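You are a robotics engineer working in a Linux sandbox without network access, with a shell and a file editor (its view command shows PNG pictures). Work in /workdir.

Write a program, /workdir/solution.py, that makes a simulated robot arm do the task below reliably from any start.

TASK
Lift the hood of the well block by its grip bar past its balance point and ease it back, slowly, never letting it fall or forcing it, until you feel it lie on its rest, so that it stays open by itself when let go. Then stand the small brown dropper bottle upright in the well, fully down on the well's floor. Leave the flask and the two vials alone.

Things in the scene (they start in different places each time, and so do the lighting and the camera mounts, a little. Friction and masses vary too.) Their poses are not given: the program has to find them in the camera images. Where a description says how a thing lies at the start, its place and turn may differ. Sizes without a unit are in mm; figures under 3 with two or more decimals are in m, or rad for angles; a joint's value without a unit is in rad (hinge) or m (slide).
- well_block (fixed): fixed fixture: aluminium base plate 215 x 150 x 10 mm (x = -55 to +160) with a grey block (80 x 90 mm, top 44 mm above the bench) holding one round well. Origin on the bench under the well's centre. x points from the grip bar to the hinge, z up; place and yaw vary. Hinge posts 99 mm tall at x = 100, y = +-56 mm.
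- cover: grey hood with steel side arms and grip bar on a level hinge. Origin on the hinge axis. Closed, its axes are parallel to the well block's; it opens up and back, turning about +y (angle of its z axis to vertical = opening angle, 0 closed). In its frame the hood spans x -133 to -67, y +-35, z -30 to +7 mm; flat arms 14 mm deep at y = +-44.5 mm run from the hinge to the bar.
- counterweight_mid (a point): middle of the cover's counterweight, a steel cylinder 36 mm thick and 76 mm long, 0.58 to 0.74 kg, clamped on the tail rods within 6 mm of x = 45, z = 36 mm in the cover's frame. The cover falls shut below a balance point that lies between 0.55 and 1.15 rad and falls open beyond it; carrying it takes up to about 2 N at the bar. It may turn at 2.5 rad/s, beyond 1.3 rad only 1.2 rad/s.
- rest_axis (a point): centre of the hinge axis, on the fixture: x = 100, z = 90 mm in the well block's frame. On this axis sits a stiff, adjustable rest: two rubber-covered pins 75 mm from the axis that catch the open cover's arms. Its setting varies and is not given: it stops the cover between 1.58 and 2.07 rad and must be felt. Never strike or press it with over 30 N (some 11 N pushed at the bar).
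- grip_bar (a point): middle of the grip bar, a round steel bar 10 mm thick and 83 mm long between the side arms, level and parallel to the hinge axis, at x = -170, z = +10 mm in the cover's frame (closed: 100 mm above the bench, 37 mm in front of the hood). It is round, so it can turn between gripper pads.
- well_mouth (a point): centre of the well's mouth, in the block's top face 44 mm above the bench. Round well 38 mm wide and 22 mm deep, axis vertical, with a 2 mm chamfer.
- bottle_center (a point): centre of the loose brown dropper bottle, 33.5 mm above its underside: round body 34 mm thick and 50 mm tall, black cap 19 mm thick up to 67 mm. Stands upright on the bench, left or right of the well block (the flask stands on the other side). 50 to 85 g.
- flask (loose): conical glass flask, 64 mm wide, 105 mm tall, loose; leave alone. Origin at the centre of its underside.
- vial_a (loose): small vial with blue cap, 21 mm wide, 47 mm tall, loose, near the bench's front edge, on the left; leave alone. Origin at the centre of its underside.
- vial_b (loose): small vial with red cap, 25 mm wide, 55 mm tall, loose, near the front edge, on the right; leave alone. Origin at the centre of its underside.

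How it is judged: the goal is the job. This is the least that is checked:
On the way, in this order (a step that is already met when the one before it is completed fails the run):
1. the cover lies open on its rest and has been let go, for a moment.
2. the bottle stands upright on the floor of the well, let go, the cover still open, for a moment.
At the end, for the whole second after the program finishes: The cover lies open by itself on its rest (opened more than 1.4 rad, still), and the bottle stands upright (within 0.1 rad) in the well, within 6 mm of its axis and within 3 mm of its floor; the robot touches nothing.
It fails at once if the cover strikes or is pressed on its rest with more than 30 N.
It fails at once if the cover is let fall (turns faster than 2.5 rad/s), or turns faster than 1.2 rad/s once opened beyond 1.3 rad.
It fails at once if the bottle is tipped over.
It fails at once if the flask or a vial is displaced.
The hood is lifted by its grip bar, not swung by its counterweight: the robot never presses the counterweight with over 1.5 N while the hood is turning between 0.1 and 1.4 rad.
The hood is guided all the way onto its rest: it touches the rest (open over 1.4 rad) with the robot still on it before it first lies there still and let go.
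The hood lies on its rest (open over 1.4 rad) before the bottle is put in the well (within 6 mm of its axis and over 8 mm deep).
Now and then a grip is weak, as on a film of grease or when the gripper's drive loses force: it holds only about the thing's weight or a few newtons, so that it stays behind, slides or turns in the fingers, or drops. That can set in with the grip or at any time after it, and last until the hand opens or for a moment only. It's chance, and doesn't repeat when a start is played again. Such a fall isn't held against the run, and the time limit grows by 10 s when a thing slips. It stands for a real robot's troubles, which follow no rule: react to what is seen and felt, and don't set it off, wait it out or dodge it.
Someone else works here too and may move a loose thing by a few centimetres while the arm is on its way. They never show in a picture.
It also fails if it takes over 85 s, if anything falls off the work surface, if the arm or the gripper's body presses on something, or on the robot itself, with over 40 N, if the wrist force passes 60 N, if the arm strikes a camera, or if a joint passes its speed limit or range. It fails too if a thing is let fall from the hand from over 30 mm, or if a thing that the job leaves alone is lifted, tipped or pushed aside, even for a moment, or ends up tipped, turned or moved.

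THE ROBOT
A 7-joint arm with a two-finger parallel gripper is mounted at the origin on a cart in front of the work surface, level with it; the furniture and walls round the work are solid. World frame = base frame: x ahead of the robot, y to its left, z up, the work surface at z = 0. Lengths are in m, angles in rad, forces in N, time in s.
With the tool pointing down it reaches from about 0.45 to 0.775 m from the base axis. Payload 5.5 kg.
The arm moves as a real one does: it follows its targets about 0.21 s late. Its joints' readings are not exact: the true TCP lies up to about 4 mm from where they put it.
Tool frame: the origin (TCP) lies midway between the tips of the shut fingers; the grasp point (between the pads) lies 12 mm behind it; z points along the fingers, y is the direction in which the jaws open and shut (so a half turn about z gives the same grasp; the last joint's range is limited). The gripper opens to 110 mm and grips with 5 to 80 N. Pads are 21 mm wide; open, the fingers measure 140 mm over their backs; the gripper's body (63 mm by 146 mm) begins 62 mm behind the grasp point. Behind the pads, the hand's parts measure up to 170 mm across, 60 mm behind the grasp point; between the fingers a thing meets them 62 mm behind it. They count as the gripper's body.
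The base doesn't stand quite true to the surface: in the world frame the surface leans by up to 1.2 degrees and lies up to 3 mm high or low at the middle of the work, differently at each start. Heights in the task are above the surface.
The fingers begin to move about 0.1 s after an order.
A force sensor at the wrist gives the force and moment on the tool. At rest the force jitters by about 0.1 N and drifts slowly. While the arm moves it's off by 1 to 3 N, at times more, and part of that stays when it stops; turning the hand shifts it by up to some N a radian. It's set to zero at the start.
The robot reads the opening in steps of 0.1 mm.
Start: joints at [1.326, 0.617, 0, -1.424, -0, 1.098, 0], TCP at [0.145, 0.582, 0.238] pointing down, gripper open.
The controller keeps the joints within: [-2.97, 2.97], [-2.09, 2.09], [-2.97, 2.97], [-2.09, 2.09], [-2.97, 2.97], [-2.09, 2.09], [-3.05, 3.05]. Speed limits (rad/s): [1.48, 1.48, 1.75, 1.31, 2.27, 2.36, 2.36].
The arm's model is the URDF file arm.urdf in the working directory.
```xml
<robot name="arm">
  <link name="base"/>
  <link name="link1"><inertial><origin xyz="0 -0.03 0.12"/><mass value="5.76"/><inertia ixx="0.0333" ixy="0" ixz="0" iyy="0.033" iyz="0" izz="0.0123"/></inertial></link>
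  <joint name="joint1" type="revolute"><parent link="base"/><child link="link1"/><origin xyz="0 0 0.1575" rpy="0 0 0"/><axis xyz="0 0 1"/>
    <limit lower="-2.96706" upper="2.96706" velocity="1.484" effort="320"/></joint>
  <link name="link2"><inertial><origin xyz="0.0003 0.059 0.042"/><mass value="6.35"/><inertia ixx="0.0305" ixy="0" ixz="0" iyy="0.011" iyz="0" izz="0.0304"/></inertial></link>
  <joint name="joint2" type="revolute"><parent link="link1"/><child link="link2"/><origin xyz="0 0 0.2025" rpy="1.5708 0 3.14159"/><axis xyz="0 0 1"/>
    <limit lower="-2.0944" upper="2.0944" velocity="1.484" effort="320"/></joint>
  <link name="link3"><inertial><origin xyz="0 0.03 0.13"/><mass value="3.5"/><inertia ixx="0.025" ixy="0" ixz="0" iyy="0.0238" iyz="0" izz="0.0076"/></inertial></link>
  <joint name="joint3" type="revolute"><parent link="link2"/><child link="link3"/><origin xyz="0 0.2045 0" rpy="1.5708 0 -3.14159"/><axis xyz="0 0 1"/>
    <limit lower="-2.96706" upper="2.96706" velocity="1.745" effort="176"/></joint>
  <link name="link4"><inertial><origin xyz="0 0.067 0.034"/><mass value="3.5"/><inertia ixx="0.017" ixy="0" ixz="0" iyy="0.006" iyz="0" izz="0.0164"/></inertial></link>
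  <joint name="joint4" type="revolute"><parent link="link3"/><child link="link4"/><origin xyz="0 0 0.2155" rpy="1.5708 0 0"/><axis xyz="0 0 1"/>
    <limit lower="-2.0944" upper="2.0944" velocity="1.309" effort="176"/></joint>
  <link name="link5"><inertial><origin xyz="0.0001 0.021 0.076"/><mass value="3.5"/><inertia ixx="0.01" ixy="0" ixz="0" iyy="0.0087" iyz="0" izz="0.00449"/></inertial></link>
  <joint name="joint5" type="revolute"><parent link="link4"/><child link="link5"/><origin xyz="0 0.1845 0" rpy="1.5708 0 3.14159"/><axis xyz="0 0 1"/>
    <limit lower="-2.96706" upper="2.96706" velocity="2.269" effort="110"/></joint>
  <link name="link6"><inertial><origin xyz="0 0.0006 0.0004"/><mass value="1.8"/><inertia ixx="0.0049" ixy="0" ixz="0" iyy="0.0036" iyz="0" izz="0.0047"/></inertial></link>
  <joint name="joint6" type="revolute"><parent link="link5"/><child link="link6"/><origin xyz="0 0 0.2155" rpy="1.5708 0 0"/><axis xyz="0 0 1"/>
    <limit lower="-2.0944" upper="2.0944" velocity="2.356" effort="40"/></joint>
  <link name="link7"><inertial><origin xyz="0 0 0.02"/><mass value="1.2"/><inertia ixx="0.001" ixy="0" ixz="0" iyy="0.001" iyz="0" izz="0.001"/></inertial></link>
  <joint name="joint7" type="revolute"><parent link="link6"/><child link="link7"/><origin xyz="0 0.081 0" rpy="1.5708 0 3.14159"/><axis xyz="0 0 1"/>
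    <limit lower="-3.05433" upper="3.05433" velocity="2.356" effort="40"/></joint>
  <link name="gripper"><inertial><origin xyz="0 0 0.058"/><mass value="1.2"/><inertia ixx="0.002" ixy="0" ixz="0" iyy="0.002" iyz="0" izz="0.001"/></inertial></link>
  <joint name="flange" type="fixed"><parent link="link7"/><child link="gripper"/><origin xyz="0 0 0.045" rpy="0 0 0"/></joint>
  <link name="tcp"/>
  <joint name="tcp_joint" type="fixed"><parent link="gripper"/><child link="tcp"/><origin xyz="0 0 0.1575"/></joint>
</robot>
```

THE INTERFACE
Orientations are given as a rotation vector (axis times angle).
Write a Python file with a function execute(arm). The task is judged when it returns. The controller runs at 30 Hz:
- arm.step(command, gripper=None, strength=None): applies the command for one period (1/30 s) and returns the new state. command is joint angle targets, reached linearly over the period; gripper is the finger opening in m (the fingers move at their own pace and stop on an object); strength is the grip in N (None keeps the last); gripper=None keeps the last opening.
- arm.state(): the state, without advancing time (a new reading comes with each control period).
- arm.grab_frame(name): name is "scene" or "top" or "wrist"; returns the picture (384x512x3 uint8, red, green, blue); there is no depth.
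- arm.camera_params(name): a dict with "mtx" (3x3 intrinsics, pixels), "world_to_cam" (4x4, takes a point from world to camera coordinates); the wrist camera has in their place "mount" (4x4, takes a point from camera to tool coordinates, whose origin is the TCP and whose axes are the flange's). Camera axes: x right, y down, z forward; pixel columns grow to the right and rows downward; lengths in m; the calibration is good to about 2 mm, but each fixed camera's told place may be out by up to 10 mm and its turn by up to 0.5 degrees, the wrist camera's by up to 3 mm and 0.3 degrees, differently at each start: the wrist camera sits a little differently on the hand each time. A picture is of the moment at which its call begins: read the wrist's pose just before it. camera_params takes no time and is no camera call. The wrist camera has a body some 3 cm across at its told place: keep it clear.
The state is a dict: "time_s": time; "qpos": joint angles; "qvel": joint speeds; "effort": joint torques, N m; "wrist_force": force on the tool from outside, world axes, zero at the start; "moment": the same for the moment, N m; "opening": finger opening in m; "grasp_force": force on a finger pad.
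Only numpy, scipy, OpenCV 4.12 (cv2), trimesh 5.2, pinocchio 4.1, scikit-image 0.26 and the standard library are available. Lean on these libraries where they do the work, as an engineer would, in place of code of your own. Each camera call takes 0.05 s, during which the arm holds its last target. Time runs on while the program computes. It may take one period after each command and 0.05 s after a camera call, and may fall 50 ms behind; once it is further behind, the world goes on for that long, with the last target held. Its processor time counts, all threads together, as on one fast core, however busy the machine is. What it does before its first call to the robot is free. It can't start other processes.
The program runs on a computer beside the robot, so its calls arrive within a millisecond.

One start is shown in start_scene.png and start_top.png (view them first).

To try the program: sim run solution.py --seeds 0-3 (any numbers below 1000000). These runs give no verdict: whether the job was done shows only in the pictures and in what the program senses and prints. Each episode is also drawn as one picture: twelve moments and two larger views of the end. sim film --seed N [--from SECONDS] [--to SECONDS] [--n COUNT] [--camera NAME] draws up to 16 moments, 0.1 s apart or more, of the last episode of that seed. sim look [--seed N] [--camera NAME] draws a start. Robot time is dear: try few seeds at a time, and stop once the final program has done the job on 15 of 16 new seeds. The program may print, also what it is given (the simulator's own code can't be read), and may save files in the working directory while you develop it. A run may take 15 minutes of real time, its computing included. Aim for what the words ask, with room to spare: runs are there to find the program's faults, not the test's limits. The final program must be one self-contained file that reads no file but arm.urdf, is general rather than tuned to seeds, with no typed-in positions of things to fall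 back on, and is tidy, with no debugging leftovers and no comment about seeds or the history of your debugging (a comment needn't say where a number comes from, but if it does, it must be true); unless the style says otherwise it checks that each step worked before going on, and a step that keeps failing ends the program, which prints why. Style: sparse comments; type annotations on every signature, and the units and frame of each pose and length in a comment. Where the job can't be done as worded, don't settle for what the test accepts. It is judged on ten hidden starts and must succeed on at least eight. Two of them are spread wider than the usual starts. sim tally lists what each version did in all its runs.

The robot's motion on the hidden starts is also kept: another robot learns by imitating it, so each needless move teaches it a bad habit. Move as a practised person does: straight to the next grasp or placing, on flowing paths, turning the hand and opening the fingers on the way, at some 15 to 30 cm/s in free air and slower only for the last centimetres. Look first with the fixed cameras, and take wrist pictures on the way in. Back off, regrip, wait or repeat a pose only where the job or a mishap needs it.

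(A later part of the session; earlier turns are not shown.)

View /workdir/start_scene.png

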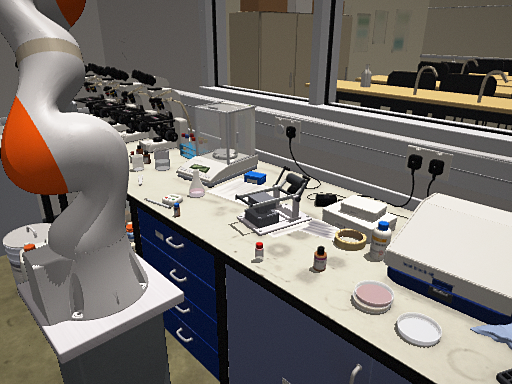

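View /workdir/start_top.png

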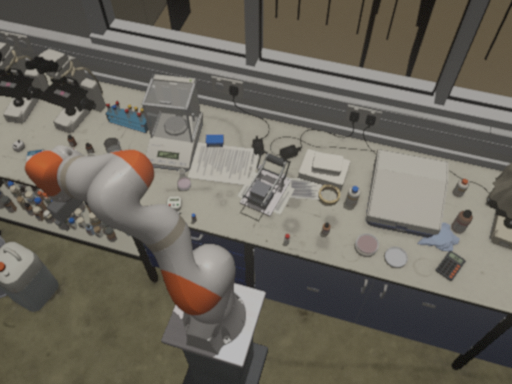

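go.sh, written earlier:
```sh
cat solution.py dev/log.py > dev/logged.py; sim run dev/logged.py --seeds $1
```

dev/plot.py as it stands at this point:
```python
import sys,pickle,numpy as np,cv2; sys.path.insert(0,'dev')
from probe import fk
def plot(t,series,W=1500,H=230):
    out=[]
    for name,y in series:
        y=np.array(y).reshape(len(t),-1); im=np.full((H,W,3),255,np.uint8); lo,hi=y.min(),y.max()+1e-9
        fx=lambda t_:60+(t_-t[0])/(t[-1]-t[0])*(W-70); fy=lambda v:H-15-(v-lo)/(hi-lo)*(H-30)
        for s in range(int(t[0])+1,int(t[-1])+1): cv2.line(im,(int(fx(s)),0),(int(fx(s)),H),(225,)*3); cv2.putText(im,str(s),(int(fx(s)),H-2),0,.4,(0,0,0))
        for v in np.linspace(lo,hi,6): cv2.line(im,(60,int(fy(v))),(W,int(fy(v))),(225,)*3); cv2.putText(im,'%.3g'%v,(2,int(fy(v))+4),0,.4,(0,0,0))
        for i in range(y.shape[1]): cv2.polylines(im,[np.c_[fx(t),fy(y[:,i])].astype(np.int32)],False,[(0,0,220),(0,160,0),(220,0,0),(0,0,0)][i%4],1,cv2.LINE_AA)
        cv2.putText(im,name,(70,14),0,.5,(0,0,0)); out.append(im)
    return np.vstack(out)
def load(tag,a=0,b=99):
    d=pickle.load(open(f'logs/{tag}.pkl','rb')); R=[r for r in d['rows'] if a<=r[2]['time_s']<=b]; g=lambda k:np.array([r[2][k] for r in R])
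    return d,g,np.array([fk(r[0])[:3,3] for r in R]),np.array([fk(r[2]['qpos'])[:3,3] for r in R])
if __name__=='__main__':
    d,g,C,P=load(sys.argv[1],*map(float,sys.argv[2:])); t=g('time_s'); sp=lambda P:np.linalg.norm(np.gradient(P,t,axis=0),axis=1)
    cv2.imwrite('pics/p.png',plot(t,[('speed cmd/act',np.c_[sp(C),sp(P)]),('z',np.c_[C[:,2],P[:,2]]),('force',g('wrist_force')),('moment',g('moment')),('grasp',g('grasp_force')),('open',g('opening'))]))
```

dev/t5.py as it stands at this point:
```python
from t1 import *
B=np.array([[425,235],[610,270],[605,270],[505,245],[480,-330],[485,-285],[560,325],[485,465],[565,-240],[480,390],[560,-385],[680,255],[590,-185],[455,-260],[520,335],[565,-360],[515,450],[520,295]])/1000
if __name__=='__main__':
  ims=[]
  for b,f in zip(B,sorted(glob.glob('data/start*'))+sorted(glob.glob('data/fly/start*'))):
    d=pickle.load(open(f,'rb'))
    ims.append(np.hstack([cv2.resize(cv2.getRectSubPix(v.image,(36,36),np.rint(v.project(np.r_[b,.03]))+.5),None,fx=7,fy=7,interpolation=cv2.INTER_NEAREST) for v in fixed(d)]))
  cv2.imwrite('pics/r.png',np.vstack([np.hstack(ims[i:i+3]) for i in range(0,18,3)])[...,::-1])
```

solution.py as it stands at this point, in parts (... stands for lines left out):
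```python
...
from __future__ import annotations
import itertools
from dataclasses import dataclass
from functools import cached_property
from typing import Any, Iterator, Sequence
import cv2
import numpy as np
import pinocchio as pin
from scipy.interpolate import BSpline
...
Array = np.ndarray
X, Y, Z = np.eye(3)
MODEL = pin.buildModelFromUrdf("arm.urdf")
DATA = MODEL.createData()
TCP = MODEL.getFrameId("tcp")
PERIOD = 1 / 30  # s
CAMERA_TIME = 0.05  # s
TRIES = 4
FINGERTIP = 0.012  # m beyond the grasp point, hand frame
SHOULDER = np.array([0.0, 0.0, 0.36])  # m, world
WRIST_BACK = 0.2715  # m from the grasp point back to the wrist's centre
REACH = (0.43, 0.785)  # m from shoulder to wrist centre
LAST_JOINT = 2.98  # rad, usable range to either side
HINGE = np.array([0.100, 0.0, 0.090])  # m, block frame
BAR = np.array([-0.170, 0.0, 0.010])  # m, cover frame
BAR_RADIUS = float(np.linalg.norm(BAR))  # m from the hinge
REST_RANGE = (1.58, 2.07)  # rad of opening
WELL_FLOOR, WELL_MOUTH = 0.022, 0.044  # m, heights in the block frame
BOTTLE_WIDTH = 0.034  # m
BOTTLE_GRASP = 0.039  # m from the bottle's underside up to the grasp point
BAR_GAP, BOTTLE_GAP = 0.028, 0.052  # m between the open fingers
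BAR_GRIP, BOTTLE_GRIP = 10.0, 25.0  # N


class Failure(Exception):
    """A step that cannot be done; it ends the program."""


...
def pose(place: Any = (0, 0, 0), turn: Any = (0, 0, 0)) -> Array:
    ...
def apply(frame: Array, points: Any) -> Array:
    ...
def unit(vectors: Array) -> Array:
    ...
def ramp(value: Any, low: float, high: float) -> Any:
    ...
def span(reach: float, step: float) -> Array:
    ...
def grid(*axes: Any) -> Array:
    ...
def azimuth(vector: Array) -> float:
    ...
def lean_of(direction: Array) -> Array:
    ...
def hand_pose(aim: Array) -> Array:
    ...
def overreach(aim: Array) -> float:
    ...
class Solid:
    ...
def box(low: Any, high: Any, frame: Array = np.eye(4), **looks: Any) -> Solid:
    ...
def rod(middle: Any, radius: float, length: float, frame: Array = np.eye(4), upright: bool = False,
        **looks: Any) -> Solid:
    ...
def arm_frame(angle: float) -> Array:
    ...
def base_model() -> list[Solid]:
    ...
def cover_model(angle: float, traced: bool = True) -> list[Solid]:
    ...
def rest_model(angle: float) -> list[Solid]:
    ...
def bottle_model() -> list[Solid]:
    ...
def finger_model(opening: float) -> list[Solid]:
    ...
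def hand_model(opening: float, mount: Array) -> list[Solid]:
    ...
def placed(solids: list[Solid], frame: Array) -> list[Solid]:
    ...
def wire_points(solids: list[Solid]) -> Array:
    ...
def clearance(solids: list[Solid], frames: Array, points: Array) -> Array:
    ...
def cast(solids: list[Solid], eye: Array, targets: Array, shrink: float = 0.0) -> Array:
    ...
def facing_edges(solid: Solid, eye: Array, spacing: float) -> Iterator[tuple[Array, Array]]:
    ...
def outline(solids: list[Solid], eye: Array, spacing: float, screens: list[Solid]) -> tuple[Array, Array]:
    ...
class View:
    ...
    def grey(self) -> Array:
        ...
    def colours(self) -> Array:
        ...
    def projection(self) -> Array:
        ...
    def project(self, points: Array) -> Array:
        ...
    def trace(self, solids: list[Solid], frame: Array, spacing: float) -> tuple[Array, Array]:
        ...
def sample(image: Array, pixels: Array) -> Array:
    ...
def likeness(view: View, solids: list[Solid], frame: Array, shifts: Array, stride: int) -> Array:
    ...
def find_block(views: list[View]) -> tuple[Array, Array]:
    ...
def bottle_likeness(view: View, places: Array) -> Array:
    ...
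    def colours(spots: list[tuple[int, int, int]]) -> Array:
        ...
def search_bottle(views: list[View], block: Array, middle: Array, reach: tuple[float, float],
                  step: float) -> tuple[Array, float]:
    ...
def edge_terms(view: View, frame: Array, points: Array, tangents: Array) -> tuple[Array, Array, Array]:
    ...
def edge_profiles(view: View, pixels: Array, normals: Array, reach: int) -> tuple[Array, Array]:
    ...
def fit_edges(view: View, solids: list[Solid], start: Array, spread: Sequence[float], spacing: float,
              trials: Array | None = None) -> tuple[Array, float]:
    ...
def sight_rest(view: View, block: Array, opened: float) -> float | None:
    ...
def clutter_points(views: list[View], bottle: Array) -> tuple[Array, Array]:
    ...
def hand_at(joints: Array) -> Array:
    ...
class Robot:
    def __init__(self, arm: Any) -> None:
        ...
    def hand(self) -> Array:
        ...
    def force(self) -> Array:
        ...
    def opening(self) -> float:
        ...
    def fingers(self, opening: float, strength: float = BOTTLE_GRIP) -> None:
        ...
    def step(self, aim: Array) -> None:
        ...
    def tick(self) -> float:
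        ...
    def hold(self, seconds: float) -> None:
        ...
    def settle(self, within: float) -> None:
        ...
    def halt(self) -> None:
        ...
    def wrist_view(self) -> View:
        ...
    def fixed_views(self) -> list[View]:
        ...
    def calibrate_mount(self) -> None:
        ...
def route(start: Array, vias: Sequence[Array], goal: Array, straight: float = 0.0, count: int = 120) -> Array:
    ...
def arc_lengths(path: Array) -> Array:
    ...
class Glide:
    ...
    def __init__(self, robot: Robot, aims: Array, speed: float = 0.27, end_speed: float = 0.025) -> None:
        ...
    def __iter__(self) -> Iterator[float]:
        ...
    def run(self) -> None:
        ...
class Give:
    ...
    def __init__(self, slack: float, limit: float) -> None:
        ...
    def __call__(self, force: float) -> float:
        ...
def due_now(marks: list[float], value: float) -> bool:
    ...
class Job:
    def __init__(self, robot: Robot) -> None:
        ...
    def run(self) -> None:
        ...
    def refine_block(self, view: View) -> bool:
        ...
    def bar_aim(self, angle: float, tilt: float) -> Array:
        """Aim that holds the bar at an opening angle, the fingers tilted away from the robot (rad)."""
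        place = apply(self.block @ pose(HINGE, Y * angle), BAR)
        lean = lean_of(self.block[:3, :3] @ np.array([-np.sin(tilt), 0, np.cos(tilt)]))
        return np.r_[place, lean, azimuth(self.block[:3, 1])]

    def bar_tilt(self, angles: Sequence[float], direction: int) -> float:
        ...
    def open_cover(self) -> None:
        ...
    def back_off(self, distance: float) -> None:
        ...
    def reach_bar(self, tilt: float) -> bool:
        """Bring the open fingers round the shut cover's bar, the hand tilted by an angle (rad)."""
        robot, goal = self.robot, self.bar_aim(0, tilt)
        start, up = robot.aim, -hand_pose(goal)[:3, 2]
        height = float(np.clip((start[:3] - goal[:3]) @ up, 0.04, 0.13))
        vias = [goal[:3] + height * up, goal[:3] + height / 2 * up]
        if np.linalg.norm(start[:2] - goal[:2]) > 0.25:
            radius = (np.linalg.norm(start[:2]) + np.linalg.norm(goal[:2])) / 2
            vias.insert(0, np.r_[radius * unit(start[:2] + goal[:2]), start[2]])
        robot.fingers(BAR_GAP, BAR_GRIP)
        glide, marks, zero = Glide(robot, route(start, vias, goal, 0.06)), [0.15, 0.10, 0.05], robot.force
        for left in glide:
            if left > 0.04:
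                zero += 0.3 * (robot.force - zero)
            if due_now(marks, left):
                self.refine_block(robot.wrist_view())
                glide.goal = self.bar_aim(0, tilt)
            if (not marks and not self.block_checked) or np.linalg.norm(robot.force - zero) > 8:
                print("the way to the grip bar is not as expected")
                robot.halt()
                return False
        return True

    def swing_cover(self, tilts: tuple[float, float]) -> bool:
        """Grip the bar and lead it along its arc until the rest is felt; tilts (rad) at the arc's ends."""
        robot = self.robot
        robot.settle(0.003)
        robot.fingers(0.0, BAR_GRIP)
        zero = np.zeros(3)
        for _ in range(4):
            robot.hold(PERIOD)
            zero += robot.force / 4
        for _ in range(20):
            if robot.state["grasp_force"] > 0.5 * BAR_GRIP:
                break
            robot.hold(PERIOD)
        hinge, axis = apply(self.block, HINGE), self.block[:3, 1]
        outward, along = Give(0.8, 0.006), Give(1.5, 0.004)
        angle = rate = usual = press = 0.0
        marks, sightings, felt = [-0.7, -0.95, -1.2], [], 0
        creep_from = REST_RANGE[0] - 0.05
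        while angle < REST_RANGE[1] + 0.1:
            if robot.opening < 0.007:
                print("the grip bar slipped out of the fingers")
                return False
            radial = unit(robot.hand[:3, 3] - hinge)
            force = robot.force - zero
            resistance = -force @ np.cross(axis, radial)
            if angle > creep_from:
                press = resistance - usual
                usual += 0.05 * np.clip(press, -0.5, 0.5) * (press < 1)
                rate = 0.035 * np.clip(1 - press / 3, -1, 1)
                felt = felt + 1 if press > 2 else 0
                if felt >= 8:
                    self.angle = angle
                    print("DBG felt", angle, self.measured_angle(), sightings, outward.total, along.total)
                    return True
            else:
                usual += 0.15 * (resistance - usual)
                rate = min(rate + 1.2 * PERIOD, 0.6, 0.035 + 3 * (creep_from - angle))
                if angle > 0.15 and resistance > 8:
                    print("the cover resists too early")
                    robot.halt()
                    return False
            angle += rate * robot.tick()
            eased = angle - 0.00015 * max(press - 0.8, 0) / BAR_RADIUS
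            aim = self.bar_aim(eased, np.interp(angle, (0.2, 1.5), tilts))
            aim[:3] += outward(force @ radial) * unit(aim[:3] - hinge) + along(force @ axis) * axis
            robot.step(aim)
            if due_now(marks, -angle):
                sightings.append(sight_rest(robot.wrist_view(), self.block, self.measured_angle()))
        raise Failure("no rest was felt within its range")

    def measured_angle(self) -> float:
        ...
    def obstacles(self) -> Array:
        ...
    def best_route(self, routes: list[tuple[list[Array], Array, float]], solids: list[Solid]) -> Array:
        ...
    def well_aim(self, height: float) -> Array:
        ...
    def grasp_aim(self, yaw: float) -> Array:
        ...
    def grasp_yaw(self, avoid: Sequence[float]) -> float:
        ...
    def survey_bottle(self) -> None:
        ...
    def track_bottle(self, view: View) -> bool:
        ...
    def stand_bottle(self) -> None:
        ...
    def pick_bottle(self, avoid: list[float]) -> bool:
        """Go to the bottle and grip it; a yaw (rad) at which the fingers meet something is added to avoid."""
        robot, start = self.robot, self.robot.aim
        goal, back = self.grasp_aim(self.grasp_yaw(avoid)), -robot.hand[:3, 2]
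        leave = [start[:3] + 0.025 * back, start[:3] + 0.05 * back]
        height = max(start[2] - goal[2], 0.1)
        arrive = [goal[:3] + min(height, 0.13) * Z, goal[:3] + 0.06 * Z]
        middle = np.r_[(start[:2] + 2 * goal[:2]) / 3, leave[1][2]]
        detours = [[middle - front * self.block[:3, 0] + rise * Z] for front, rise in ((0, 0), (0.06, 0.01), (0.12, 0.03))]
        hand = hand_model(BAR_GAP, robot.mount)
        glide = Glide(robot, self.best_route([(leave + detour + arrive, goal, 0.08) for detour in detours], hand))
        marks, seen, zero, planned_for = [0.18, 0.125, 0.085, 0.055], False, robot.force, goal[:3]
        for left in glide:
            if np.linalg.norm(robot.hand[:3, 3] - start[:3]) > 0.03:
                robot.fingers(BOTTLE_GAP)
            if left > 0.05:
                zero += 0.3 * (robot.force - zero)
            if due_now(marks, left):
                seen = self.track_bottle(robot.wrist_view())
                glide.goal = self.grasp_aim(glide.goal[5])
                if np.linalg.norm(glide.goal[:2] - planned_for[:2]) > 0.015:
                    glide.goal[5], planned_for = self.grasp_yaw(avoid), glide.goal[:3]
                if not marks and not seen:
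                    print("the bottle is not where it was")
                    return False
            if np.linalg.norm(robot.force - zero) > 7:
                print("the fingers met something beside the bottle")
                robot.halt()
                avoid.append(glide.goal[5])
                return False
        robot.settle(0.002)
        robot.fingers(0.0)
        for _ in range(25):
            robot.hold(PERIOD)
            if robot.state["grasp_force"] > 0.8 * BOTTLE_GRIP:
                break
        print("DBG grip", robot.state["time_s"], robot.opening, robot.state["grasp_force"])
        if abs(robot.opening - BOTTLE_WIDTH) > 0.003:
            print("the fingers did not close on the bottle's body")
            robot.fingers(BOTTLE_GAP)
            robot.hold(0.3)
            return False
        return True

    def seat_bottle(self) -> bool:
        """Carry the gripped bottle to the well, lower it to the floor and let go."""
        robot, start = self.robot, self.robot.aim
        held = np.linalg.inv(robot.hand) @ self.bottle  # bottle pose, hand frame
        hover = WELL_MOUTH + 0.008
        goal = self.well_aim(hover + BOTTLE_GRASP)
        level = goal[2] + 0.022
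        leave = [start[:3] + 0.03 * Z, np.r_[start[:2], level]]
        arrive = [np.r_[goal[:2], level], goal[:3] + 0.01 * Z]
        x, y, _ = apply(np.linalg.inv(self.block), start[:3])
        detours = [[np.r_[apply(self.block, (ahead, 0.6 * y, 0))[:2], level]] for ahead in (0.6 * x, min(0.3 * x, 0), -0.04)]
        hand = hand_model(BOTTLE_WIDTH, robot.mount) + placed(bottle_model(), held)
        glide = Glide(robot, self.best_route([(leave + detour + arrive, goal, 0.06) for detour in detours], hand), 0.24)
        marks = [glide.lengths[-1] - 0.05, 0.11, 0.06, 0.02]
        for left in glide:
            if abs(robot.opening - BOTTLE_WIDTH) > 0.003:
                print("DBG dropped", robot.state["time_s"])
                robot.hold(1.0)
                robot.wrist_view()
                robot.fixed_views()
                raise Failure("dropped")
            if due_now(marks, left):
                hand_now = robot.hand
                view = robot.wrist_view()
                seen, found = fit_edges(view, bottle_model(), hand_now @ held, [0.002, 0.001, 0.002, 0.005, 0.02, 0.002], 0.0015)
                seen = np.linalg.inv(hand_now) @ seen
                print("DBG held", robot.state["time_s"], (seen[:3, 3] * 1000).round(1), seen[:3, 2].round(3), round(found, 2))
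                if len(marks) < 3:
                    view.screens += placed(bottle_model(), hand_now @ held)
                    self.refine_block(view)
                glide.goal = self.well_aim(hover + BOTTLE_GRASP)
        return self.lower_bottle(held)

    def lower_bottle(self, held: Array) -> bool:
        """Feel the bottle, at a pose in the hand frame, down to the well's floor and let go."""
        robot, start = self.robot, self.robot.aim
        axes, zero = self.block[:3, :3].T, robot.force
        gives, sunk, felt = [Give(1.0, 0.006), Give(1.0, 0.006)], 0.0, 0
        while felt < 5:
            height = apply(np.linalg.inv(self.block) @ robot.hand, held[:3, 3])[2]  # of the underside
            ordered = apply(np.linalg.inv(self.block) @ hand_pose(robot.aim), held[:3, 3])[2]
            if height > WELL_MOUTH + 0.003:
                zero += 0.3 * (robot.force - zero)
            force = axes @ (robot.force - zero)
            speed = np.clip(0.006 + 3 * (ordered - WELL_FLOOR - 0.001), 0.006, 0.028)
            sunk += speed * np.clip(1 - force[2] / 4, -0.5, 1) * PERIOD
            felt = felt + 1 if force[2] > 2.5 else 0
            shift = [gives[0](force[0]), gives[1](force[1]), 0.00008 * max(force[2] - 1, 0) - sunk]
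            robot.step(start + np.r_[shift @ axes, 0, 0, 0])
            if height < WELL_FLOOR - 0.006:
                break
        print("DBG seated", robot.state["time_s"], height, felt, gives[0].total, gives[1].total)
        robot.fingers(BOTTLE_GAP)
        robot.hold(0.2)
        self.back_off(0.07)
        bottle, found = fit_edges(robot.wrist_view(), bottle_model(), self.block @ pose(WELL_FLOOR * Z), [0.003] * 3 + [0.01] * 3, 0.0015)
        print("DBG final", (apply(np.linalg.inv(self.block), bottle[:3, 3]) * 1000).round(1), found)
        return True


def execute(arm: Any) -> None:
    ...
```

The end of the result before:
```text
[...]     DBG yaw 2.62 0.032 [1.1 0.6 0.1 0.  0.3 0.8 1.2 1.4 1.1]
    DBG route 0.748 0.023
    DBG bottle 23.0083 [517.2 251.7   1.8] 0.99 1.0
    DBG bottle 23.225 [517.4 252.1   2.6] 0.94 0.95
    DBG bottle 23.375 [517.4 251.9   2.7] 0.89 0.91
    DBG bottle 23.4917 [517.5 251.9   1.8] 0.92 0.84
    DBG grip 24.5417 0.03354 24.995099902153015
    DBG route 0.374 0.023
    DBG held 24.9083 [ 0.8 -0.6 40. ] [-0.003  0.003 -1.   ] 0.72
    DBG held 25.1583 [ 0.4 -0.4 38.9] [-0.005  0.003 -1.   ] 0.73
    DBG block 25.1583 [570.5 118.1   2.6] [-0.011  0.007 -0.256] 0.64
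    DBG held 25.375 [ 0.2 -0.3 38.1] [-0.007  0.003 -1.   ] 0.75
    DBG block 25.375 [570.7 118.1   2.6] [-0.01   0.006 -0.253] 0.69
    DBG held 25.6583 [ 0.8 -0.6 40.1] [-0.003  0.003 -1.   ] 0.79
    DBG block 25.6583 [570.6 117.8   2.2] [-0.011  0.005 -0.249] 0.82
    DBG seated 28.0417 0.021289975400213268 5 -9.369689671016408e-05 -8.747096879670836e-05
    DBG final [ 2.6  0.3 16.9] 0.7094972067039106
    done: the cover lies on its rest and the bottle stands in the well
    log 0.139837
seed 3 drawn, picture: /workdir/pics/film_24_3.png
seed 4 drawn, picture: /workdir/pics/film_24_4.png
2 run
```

```bash
cd /workdir; python dev/plot.py 0.146587; cat > dev/sheet.py <<'E'
import sys,pickle,numpy as np,cv2
ims=[]
for a in sys.argv[1:]:
    tag,_,idx=a.partition(':'); P=pickle.load(open(f'logs/{tag}.pkl','rb'))['pics']
    for i in (eval(idx+',') if idx else range(len(P))):
        im=P[i][2].copy(); cv2.putText(im,f'{i} {P[i][1]["time_s"]:.2f}',(3,15),0,.5,(255,255,0)); ims.append(im)
ims+=[ims[0]*0]*(-len(ims)%4)
cv2.imwrite('pics/r.png',np.vstack([np.hstack(ims[i:i+4]) for i in range(0,len(ims),4)])[...,::-1])
E
python dev/sheet.py 0.146587:6,7,8,9,12,13,16,17 0.139837:6,7,8,9,12,13,16,17
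```

View /workdir/pics/p.png

View /workdir/pics/r.png

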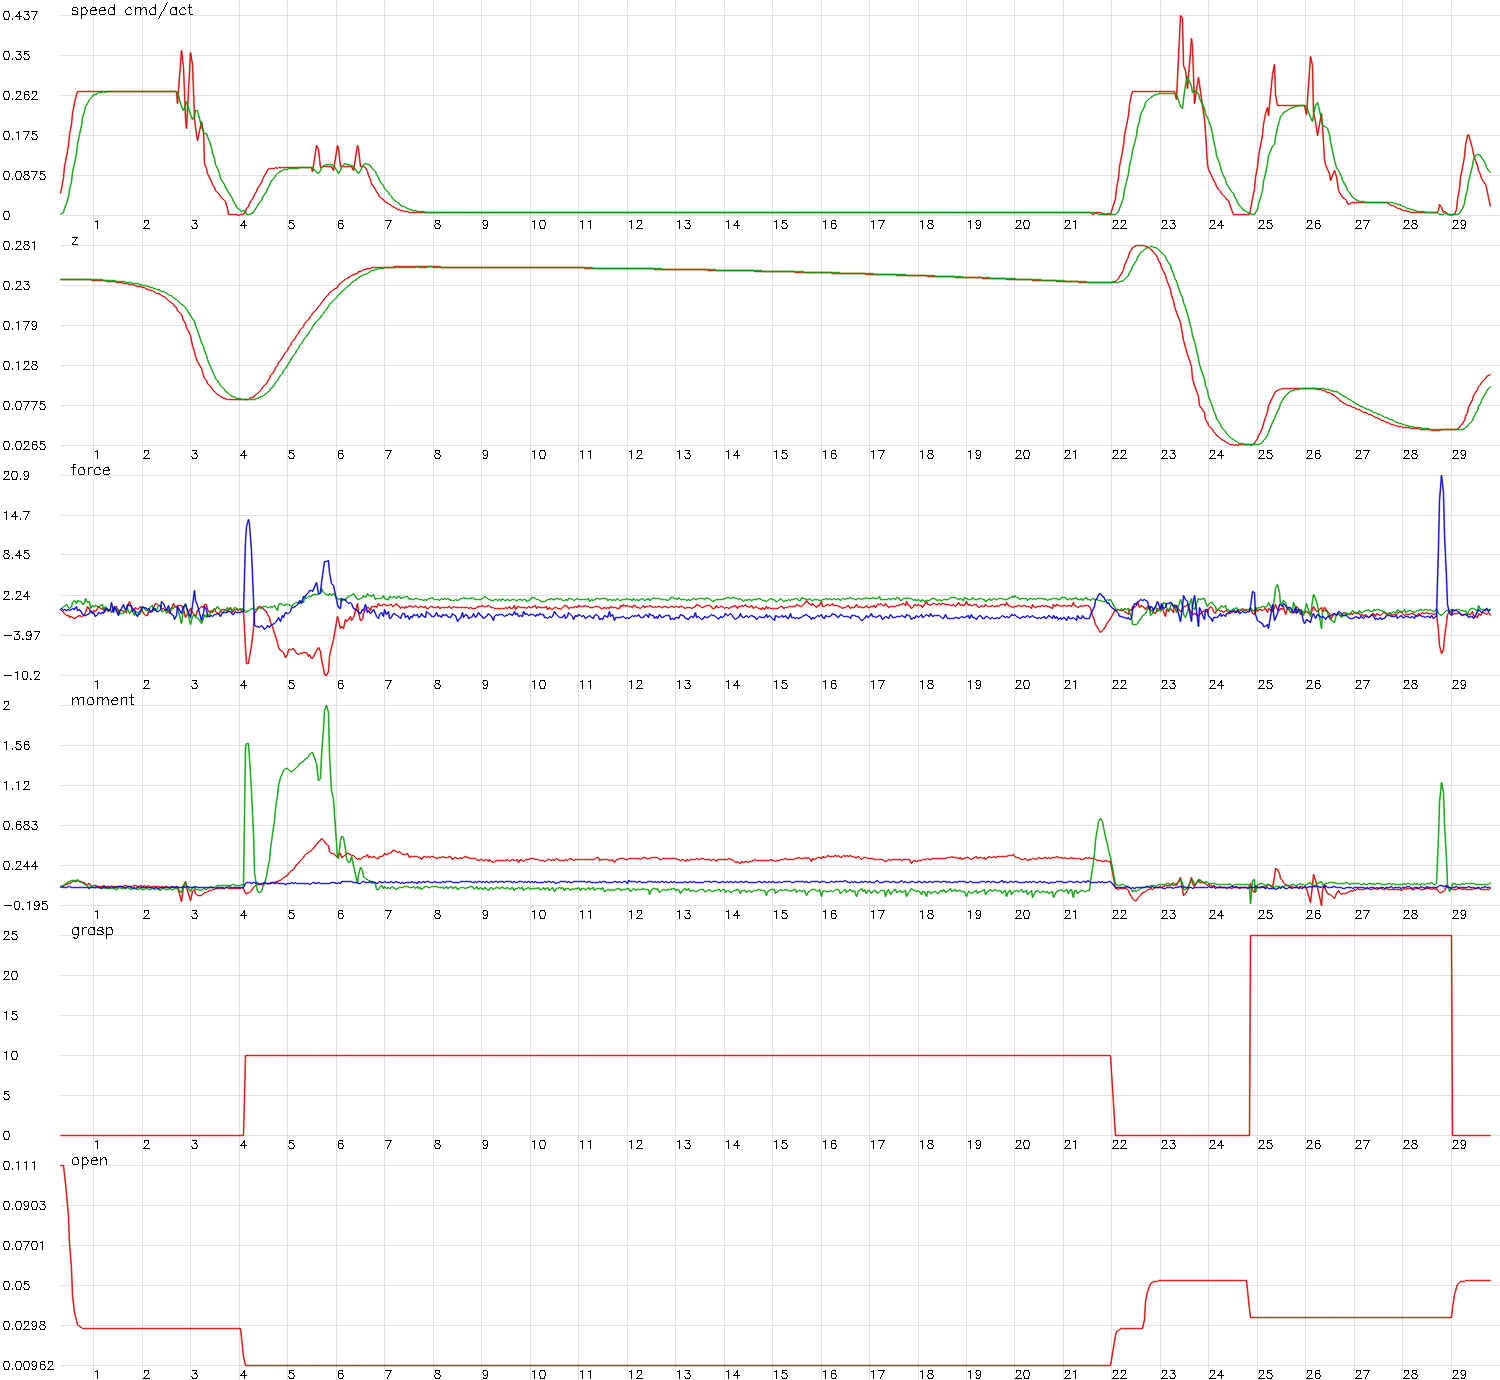

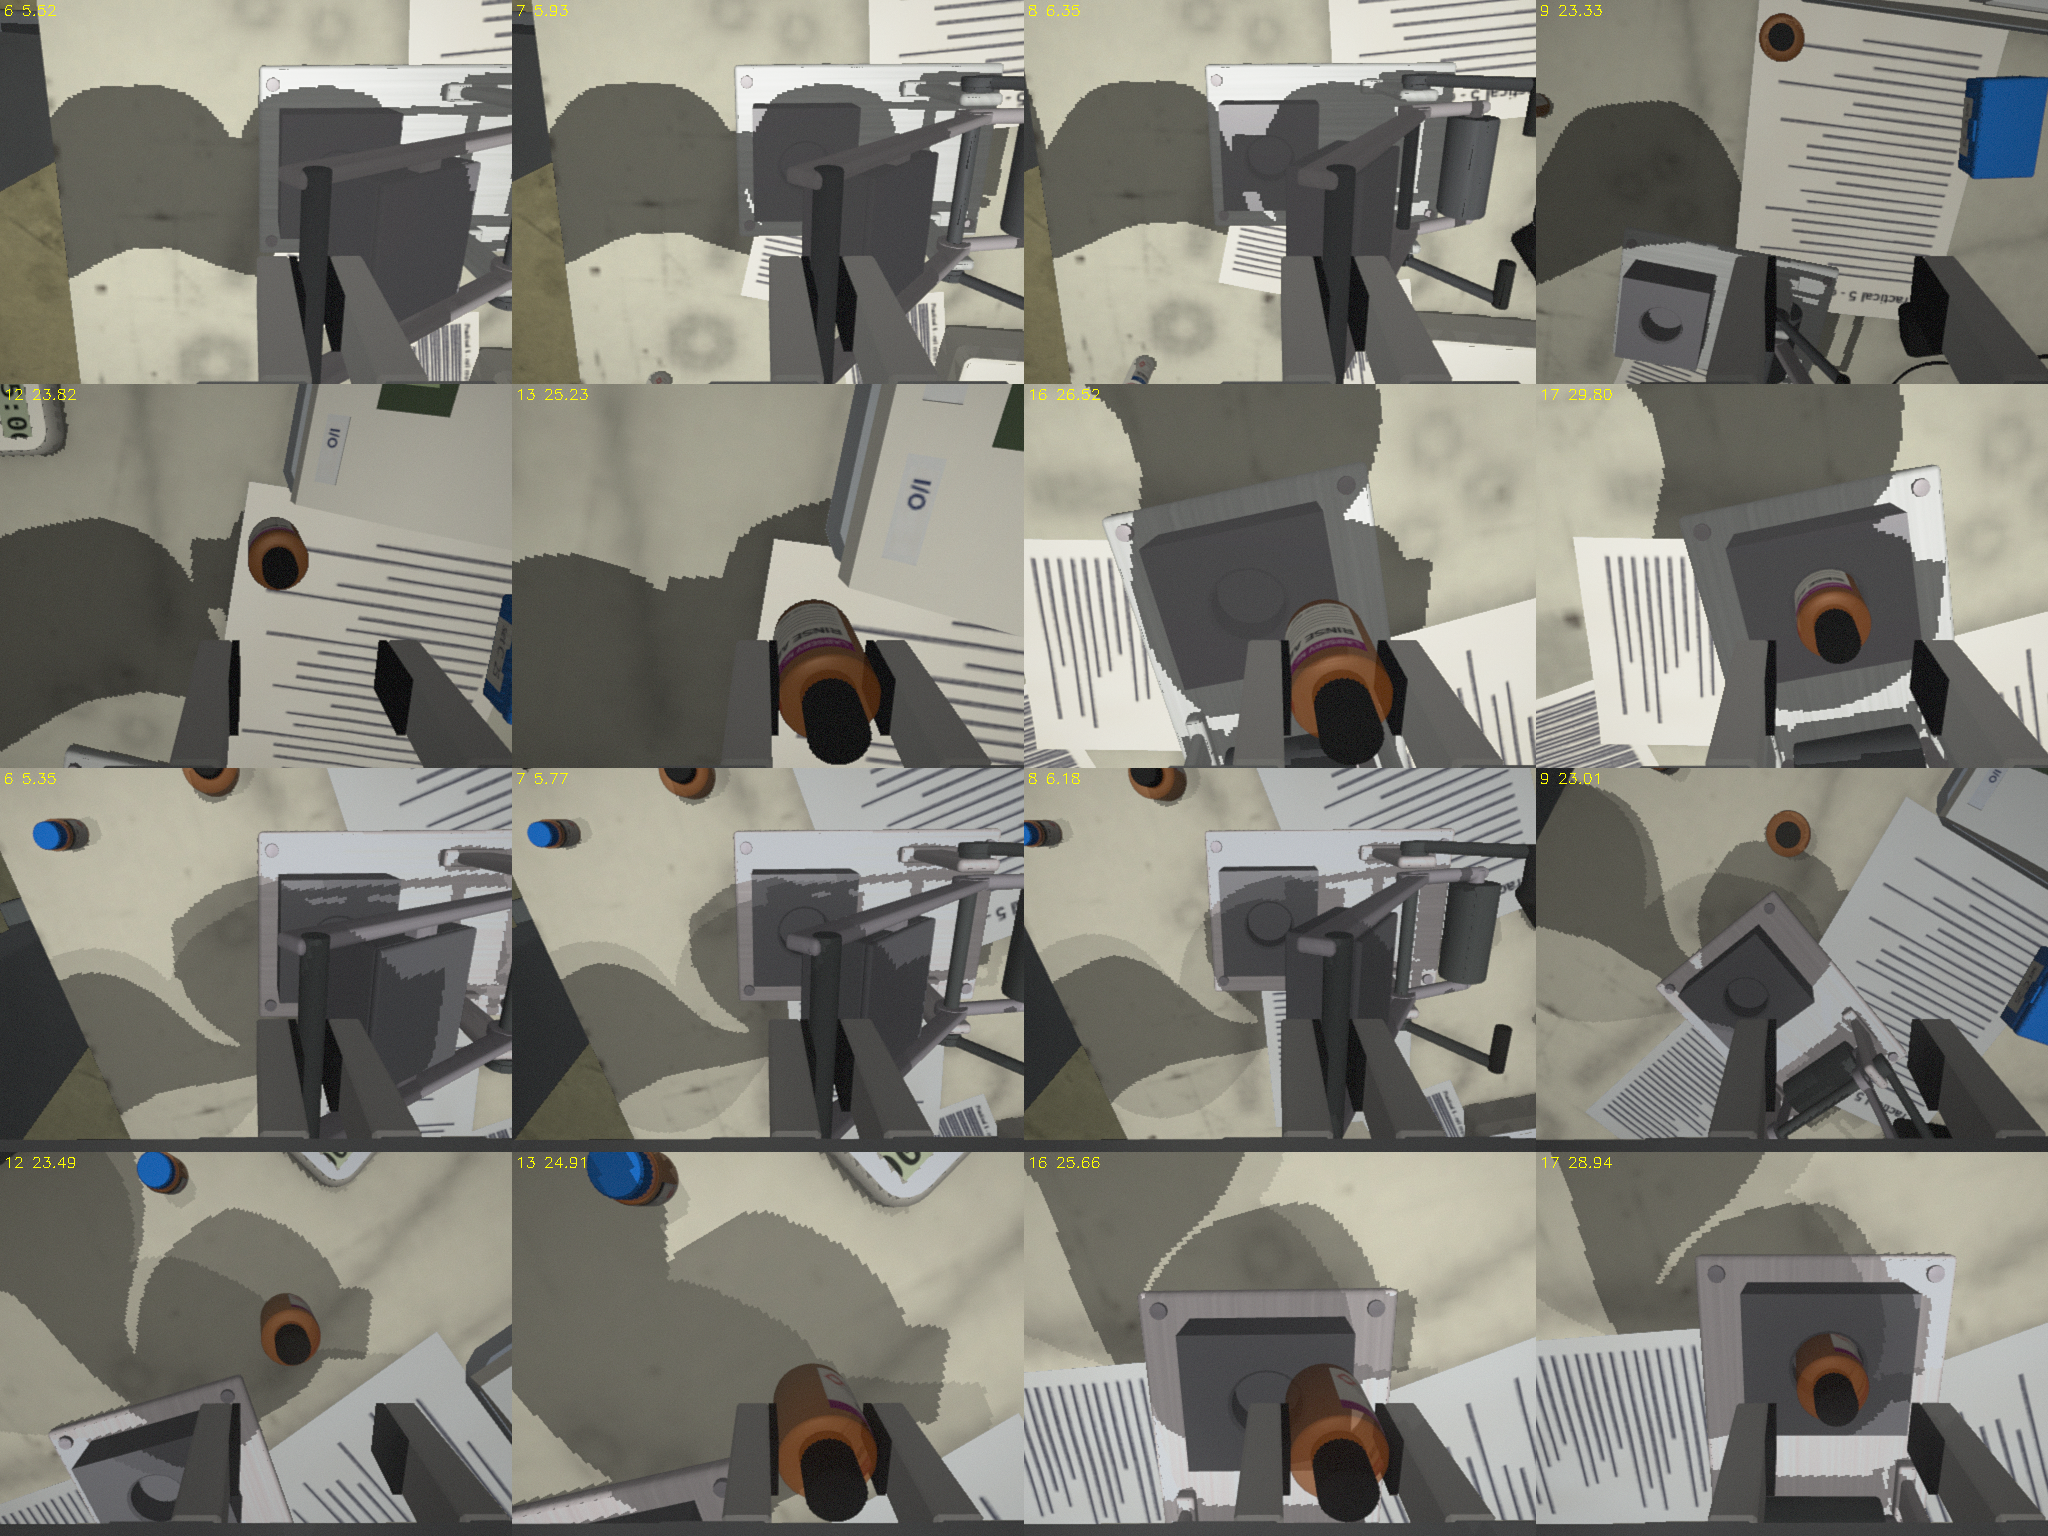

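```bash
cd /workdir; python - <<'E'
s=open('solution.py').read()
def R(a,b):
    global s
    assert s.count(a)==1,a; s=s.replace(a,b)
R('''        return np.r_[place, lean, azimuth(self.block[:3, 1])]''','''        # The turning bar rolls toward the fingertips on the pad that carries it, so it is taken deep.
        rolled = 0.004 * min(angle, 1.1) - 0.003
        return np.r_[place + rolled * fingers_back, lean_of(fingers_back), azimuth(self.block[:3, 1])]''')
R("lean = lean_of(self.block[:3, :3] @ np.array([-np.sin(tilt), 0, np.cos(tilt)]))","fingers_back = self.block[:3, :3] @ np.array([-np.sin(tilt), 0, np.cos(tilt)])")
R("robot.settle(0.003)","robot.settle(0.001)")
R("robot.settle(0.002)","robot.settle(0.0015)")
R("[-0.7, -0.95, -1.2]","[-1.17, -1.32]")
R("[0.15, 0.10, 0.05]","[0.14, 0.075, 0.035]")
R("[0.18, 0.125, 0.085, 0.055]","[0.17, 0.10, 0.05]")
R("[glide.lengths[-1] - 0.05, 0.11, 0.06, 0.02]","[glide.lengths[-1] - 0.06, 0.06, 0.012]")
R("if len(marks) < 3:","if len(marks) < 2:")
R("np.clip(0.006 + 3 * (ordered - WELL_FLOOR - 0.001), 0.006, 0.028)","np.clip(0.004 + 3.5 * (ordered - WELL_FLOOR - 0.0003), 0.004, 0.028)")
R("10.0, 25.0","10.0, 20.0")
open('solution.py','w').write(s)
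E
sh dev/go.sh 5-12 | grep -v -e "DBG route" -e drawn
```

```text
seed 5: ran (26.38 s, 0.2 s of it while the program computed)
  peaks (forces smoothed over 0.04 s; joint_speed as a share of its limit): {'wrist_N': 12.92, 'joint_speed': 0.73}
  printed:
    DBG block 2.6833 [522.   19.7  -0.7] [ 0.003  0.    -0.297] 0.81
    DBG block 2.9667 [522.1  19.   -1. ] [ 0.007 -0.002 -0.297] 0.75
    DBG block 3.1833 [522.2  18.7  -1.3] [ 0.011 -0.004 -0.296] 0.76
    DBG felt 1.8277329811424374 1.823948673883577 [None, None] 0.0009630336870303597 0.0001450703757890458
    DBG survey [0.612 0.287 0.002] 0.6865822076797485
    DBG yaw 1.44 0.175 [2.8 3.6 3.4 2.3 1.  0.2 0.3 1.4 2.7]
    DBG bottle 18.1667 [608.5 283.6   1.8] 0.95 1.0
    DBG bottle 18.45 [608.3 282.9   2.1] 0.95 0.99
    DBG bottle 18.6667 [608.3 282.6   2.5] 0.94 0.93
    DBG grip 19.7167 0.03367 19.99738186597824
    DBG held 20.15 [ 0.  -0.2 37.2] [-0.001 -0.    -1.   ] 0.83
    DBG held 21.2667 [ 0.2 -0.4 38.2] [ 0.001  0.001 -1.   ] 0.69
    DBG block 21.2667 [ 5.213e+02  1.910e+01 -4.000e-01] [ 0.013 -0.004 -0.29 ] 0.86
    DBG held 21.65 [ 0.6 -0.7 39.4] [ 0.002  0.003 -1.   ] 0.75
    DBG block 21.65 [521.5  18.6  -0.8] [ 0.012 -0.004 -0.29 ] 0.85
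    DBG seated 24.1333 0.020448090167295353 5 -0.00014636944281117844 -6.310471852548713e-05
    DBG final [ 1.2  0.3 17.9] 0.6853932584269663
    done: the cover lies on its rest and the bottle stands in the well
    log 0.138747
seed 6: ran (21.37 s, 0.18 s of it while the program computed)
  peaks (forces smoothed over 0.04 s; joint_speed as a share of its limit): {'wrist_N': 11.58, 'joint_speed': 0.49}
  printed:
    DBG block 2.7667 [510.3  -8.    2.5] [ 0.003  0.006 -0.073] 0.81
    DBG block 3.0167 [510.4  -8.5   2.3] [ 0.     0.006 -0.08 ] 0.69
    DBG block 3.2333 [510.3  -8.9   2.1] [-0.002  0.006 -0.082] 0.74
    DBG felt 1.6608785298242696 1.6581966068040697 [None, None] 0.0012167954532671134 0.0002868863642941495
    DBG survey [ 0.479 -0.329  0.003] 0.6757593154907227
    DBG yaw 2.35 0.18 [0.1 0.1 0.2 0.1 0.1 0.  0.  0.  0.1]
    DBG bottle 13.5167 [ 476.8 -329.5    1.8] 0.95 0.99
    DBG bottle 13.7667 [ 476.5 -329.5    1.8] 0.97 0.98
    DBG bottle 13.9833 [ 476.1 -329.3    2.1] 0.96 0.89
    DBG grip 15.0333 0.03367 19.98687207698822
    DBG held 15.4667 [ 0.8 -0.8 40.9] [-0.004  0.003 -1.   ] 0.76
    DBG held 16.55 [ 0.4 -0.5 39.9] [-0.004  0.002 -1.   ] 0.69
    DBG block 16.55 [509.4  -9.7   2.8] [-0.001  0.006 -0.074] 0.85
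    DBG held 16.9667 [ 0.8 -0.6 40.9] [-0.002  0.001 -1.   ] 0.8
    DBG block 16.9667 [509.7  -9.5   2.5] [-0.004  0.007 -0.076] 0.88
    DBG seated 19.1167 0.022045570489593415 5 -6.808296315536405e-05 -1.9774203525703222e-05
    DBG final [ 0.4 -0.  21.7] 0.6033519553072626
    done: the cover lies on its rest and the bottle stands in the well
    log 0.167578
seed 7: ran (20.41 s, 0.16 s of it while the program computed)
  peaks (forces smoothed over 0.04 s; joint_speed as a share of its limit): {'wrist_N': 14.26, 'joint_speed': 0.5}
  printed:
    DBG block 2.375 [557.6 140.6   3.8] [ 0.003 -0.005 -0.173] 0.73
    DBG block 2.5917 [557.6 140.4   3.9] [ 0.006 -0.01  -0.172] 0.73
    DBG block 2.8083 [557.9 140.    3.3] [ 0.007 -0.014 -0.171] 0.71
    DBG felt 1.6769611443730954 1.674064929004253 [None, None] 0.0012529730253931295 -0.000570733487145945
    DBG survey [0.556 0.315 0.004] 0.694728434085846
    DBG yaw 2.95 0.059 [0.2 0.6 1.5 2.4 2.9 2.6 1.7 0.7 0.2]
    DBG bottle 13.2583 [551.2 314.3   5.7] 0.92 0.77
    DBG bottle 13.575 [551.1 314.4   6.8] 0.81 0.73
    DBG bottle 13.7917 [551.  314.3   6.5] 0.81 0.68
    DBG grip 14.8417 0.03367 19.995839595794678
    DBG held 15.275 [ 2.4 -0.9 40.1] [-0.038  0.009 -0.999] 0.78
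    DBG held 15.7583 [ 1.  -0.6 41.2] [-0.003  0.002 -1.   ] 0.81
    DBG block 15.7583 [557.5 140.4   3.9] [ 0.009 -0.015 -0.164] 0.81
    DBG held 16.175 [ 2.5 -0.9 40.5] [-0.036  0.008 -0.999] 0.82
    DBG block 16.175 [557.8 140.2   2.7] [ 0.012 -0.015 -0.16 ] 0.85
    DBG seated 18.1583 0.02261855732953208 5 -0.00013369056413120914 -7.158423389030674e-05
    DBG final [ 2.   0.1 18.8] 0.7471910112359551
    done: the cover lies on its rest and the bottle stands in the well
    log 0.140609
seed 8: ran (27.74 s, 0.46 s of it while the program computed)
  peaks (forces smoothed over 0.04 s; joint_speed as a share of its limit): {'wrist_N': 11.51, 'joint_speed': 0.52}; upsets: ['bottle was moved 16 mm at 19.0 s']
  printed:
    DBG block 2.7083 [ 5.714e+02  1.403e+02 -5.000e-01] [-0.008  0.003 -0.162] 0.75
    DBG block 2.9583 [571.6 139.6  -1.3] [-0.008  0.001 -0.161] 0.75
    DBG block 3.175 [571.4 139.7  -1.8] [-0.007 -0.001 -0.159] 0.75
    DBG felt 1.8352396208311417 1.8313664327900792 [None, None] 0.0012658527066992384 -0.00014614337662118473
    DBG survey [ 0.493 -0.273  0.001] 0.8750579357147217
    DBG yaw 2.44 0.271 [0. 0. 0. 0. 0. 0. 0. 0. 0.]
    DBG bottle 18.7917 [ 4.888e+02 -2.796e+02 -1.000e-01] 0.92 0.95
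    DBG bottle 19.075 [ 497.5 -266.7   -1.6] 0.92 0.97
    DBG bottle 19.425 [ 497.7 -266.3   -1.9] 0.93 0.92
    DBG grip 20.475 0.03367 19.998666644096375
    DBG held 20.9083 [ 0.3 -0.7 39.1] [-0.001  0.003 -1.   ] 0.86
    DBG held 22.3583 [ 0.5 -0.8 39.3] [-0.003  0.004 -1.   ] 0.86
    DBG block 22.3583 [ 5.707e+02  1.407e+02 -3.000e-01] [-0.006 -0.002 -0.156] 0.84
    DBG held 22.775 [ 0.4 -0.7 39.4] [-0.     0.003 -1.   ] 0.85
    DBG block 22.775 [ 5.705e+02  1.402e+02 -5.000e-01] [-0.008 -0.002 -0.154] 0.86
    DBG seated 25.4917 0.019532679613949402 5 -4.2540916235346846e-05 -4.515322023311876e-05
    DBG final [ 1.2  0.6 17.4] 0.6853932584269663
    done: the cover lies on its rest and the bottle stands in the well
    log 0.135405
seed 9: ran (23.68 s, 0.13 s of it while the program computed)
  peaks (forces smoothed over 0.04 s; joint_speed as a share of its limit): {'wrist_N': 11.82, 'joint_speed': 0.66}; upsets: ['bottle was moved 22 mm at 15.8 s']
  printed:
    DBG block 2.6167 [556.3  43.   -1.5] [-0.013  0.006 -0.254] 0.68
    DBG block 2.8667 [556.6  42.2  -2.3] [-0.013  0.004 -0.256] 0.73
    DBG block 3.0833 [556.4  42.2  -2.6] [-0.011  0.003 -0.255] 0.71
    DBG felt 1.746637346448029 1.743562874456688 [None, None] 0.0009521292808663845 0.0009136479827044861
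    DBG survey [ 0.563 -0.238  0.   ] 0.7425791025161743
    DBG yaw 2.55 0.111 [1.3 2.5 3.6 4.1 3.5 2.3 1.1 0.7 1.2]
    DBG bottle 15.6 [ 555.1 -243.1    0. ] 0.89 0.98
    DBG bottle 15.85 [ 535.6 -254.2    0. ] 0.94 0.97
    DBG yaw 2.51 0.137 [2.  1.1 0.4 0.2 0.8 1.7 2.5 2.6 2.1]
    DBG bottle 16.2667 [ 5.353e+02 -2.542e+02  3.000e-01] 0.92 0.89
    DBG grip 17.3167 0.03367 20.0040203332901
    DBG held 17.75 [ 1.  -0.6 39.9] [-0.003  0.004 -1.   ] 0.83
    DBG held 18.7333 [ 1.2 -0.7 39.9] [-0.005  0.006 -1.   ] 0.81
    DBG block 18.7333 [555.6  43.2  -2. ] [-0.01   0.001 -0.251] 0.71
    DBG held 19.15 [ 1.1 -0.6 40. ] [-0.002  0.004 -1.   ] 0.83
    DBG block 19.15 [555.2  42.5  -1.3] [-0.012  0.003 -0.246] 0.77
    DBG seated 21.4333 0.021035881715985937 5 -8.049445576847226e-05 -4.468232651275015e-05
    DBG final [ 0.9  0.3 21.8] 0.5674157303370787
    done: the cover lies on its rest and the bottle stands in the well
    log 0.144930
seed 10: ran (31.84 s, 0.19 s of it while the program computed)
  peaks (forces smoothed over 0.04 s; joint_speed as a share of its limit): {'wrist_N': 18.65, 'joint_speed': 0.66}
  printed:
    DBG block 2.8083 [499.8 -37.1   1.8] [ 0.003  0.003 -0.211] 0.78
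    DBG block 3.0917 [499.9 -37.7   1.4] [ 0.003  0.004 -0.218] 0.65
    DBG block 3.3083 [499.8 -38.2   1.1] [ 0.002  0.005 -0.215] 0.66
    DBG felt 1.9832389323912203 1.978675943330689 [None, None] 0.0003973860280328475 0.00012960724762735862
    DBG survey [0.451 0.427 0.002] 0.47940441966056824
    DBG yaw 1.37 0.35 [0.8 2.1 3.3 3.8 3.2 1.9 0.7 0.2 0.7]
    DBG bottle 23.525 [456.9 429.4   4.2] 0.96 0.98
    DBG bottle 23.8083 [456.9 429.2   5.7] 0.91 0.98
    DBG bottle 24.025 [456.8 428.7   5.3] 0.95 0.91
    DBG grip 25.075 0.03367 20.004011392593384
    DBG held 25.5083 [ 1.3 -0.2 40.2] [ 0.001 -0.003 -1.   ] 0.76
    DBG held 27.1917 [ 1.1 -0.3 40.1] [ 0.001 -0.001 -1.   ] 0.74
    DBG block 27.1917 [499.2 -38.1   2. ] [ 0.006  0.006 -0.207] 0.83
    DBG held 27.575 [ 0.8 -0.2 39.3] [ 0.    -0.002 -1.   ] 0.66
    DBG block 27.575 [499.3 -38.3   0.5] [ 0.008  0.008 -0.208] 0.71
    DBG seated 29.5917 0.0224595854766814 5 -0.0002806449374787871 0.0
    DBG final [ 0.4  0.2 21. ] 0.6292134831460674
    done: the cover lies on its rest and the bottle stands in the well
    log 0.133845
seed 11: ran (22.01 s, 0.26 s of it while the program computed)
  peaks (forces smoothed over 0.04 s; joint_speed as a share of its limit): {'wrist_N': 23.73, 'joint_speed': 0.65}
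  printed:
    DBG block 2.375 [498.7 105.8  -5.5] [ 0.006 -0.012 -0.276] 0.7
    DBG block 2.7583 [499.5 107.   -7. ] [-0.005 -0.015 -0.286] 0.66
    DBG block 2.975 [498.4 107.3  -7. ] [-0.009 -0.017 -0.286] 0.75
    DBG felt 1.6917201139366052 1.688682799388279 [None, None] 0.0019434397468080509 -0.00023210416737169643
    DBG survey [ 0.591 -0.378 -0.   ] 0.8161555528640747
    DBG yaw 2.38 0.298 [20.5 20.9 21.4 21.7 21.6 21.2 20.8 20.5 20.5]
    DBG bottle 14.425 [ 585.5 -387.7   -2. ] 0.89 0.9
    DBG bottle 14.7083 [ 584.9 -388.5   -4.6] 0.94 0.82
    DBG bottle 14.925 [ 584.6 -387.2   -5.4] 0.94 0.84
    DBG grip 15.975 0.03367 20.003020763397217
    DBG held 16.4083 [ 0.5 -0.9 38.7] [-0.011  0.007 -1.   ] 0.6
    DBG held 18.325 [-1.1 -0.7 38. ] [-0.007  0.008 -1.   ] 0.63
    DBG block 18.325 [497.8 111.7  -3.3] [-0.009 -0.018 -0.282] 0.84
    DBG held 18.7417 [-0.7 -0.8 38.8] [-0.006  0.007 -1.   ] 0.68
    DBG block 18.7417 [497.5 109.2  -5.6] [-0.01  -0.017 -0.285] 0.8
    DBG seated 19.7583 0.040950639809556356 5 0.0002282073145215683 -0.0003983958011458662
    DBG final [ 1.2 -0.7 19.5] 0.3463687150837989
    done: the cover lies on its rest and the bottle stands in the well
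    log 0.145404
seed 12: ran (32.21 s, 0.19 s of it while the program computed)
  peaks (forces smoothed over 0.04 s; joint_speed as a share of its limit): {'wrist_N': 17.86, 'joint_speed': 0.74}
  printed:
    DBG block 2.8083 [575.7  19.7   0.9] [-0.003 -0.009 -0.2  ] 0.83
    DBG block 3.0583 [576.1  19.4   0.9] [-0.007 -0.015 -0.202] 0.75
    DBG block 3.275 [576.3  18.8   1. ] [-0.011 -0.018 -0.201] 0.74
    DBG felt 2.0134176816365326 2.008727618821038 [None, None] 0.0012473046605547353 0.0010310458954342554
    DBG survey [ 0.486  0.399 -0.005] 0.7743581533432007
    DBG yaw 1.43 0.269 [ 7.1 11.7 13.7 12.   7.6  3.   0.9  2.5  6.8]
    DBG bottle 24.225 [487.  405.6  -4.1] 0.95 0.98
    DBG bottle 24.475 [487.  405.5  -2.8] 0.9 0.97
    DBG bottle 24.6917 [486.9 405.2  -2.7] 0.9 0.91
    DBG grip 25.775 0.03367 20.003738701343536
    DBG held 26.2083 [ 1.4 -0.5 41.1] [ 0.001  0.003 -1.   ] 0.78
    DBG held 27.5917 [ 1.2 -0.5 40.9] [ 0.     0.002 -1.   ] 0.75
    DBG block 27.5917 [575.7  18.7   2.3] [-0.014 -0.019 -0.196] 0.81
    DBG held 28.0083 [ 1.2 -0.6 41. ] [ 0.001  0.005 -1.   ] 0.79
    DBG block 28.0083 [576.   18.2   1.2] [-0.016 -0.019 -0.194] 0.87
    DBG seated 29.9583 0.022804217020133834 5 -0.0002769648477336749 -4.8160794974444726e-05
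    DBG final [ 3.2  0.5 17.4] 0.664804469273743
    done: the cover lies on its rest and the bottle stands in the well
    log 0.160426
8 run
```

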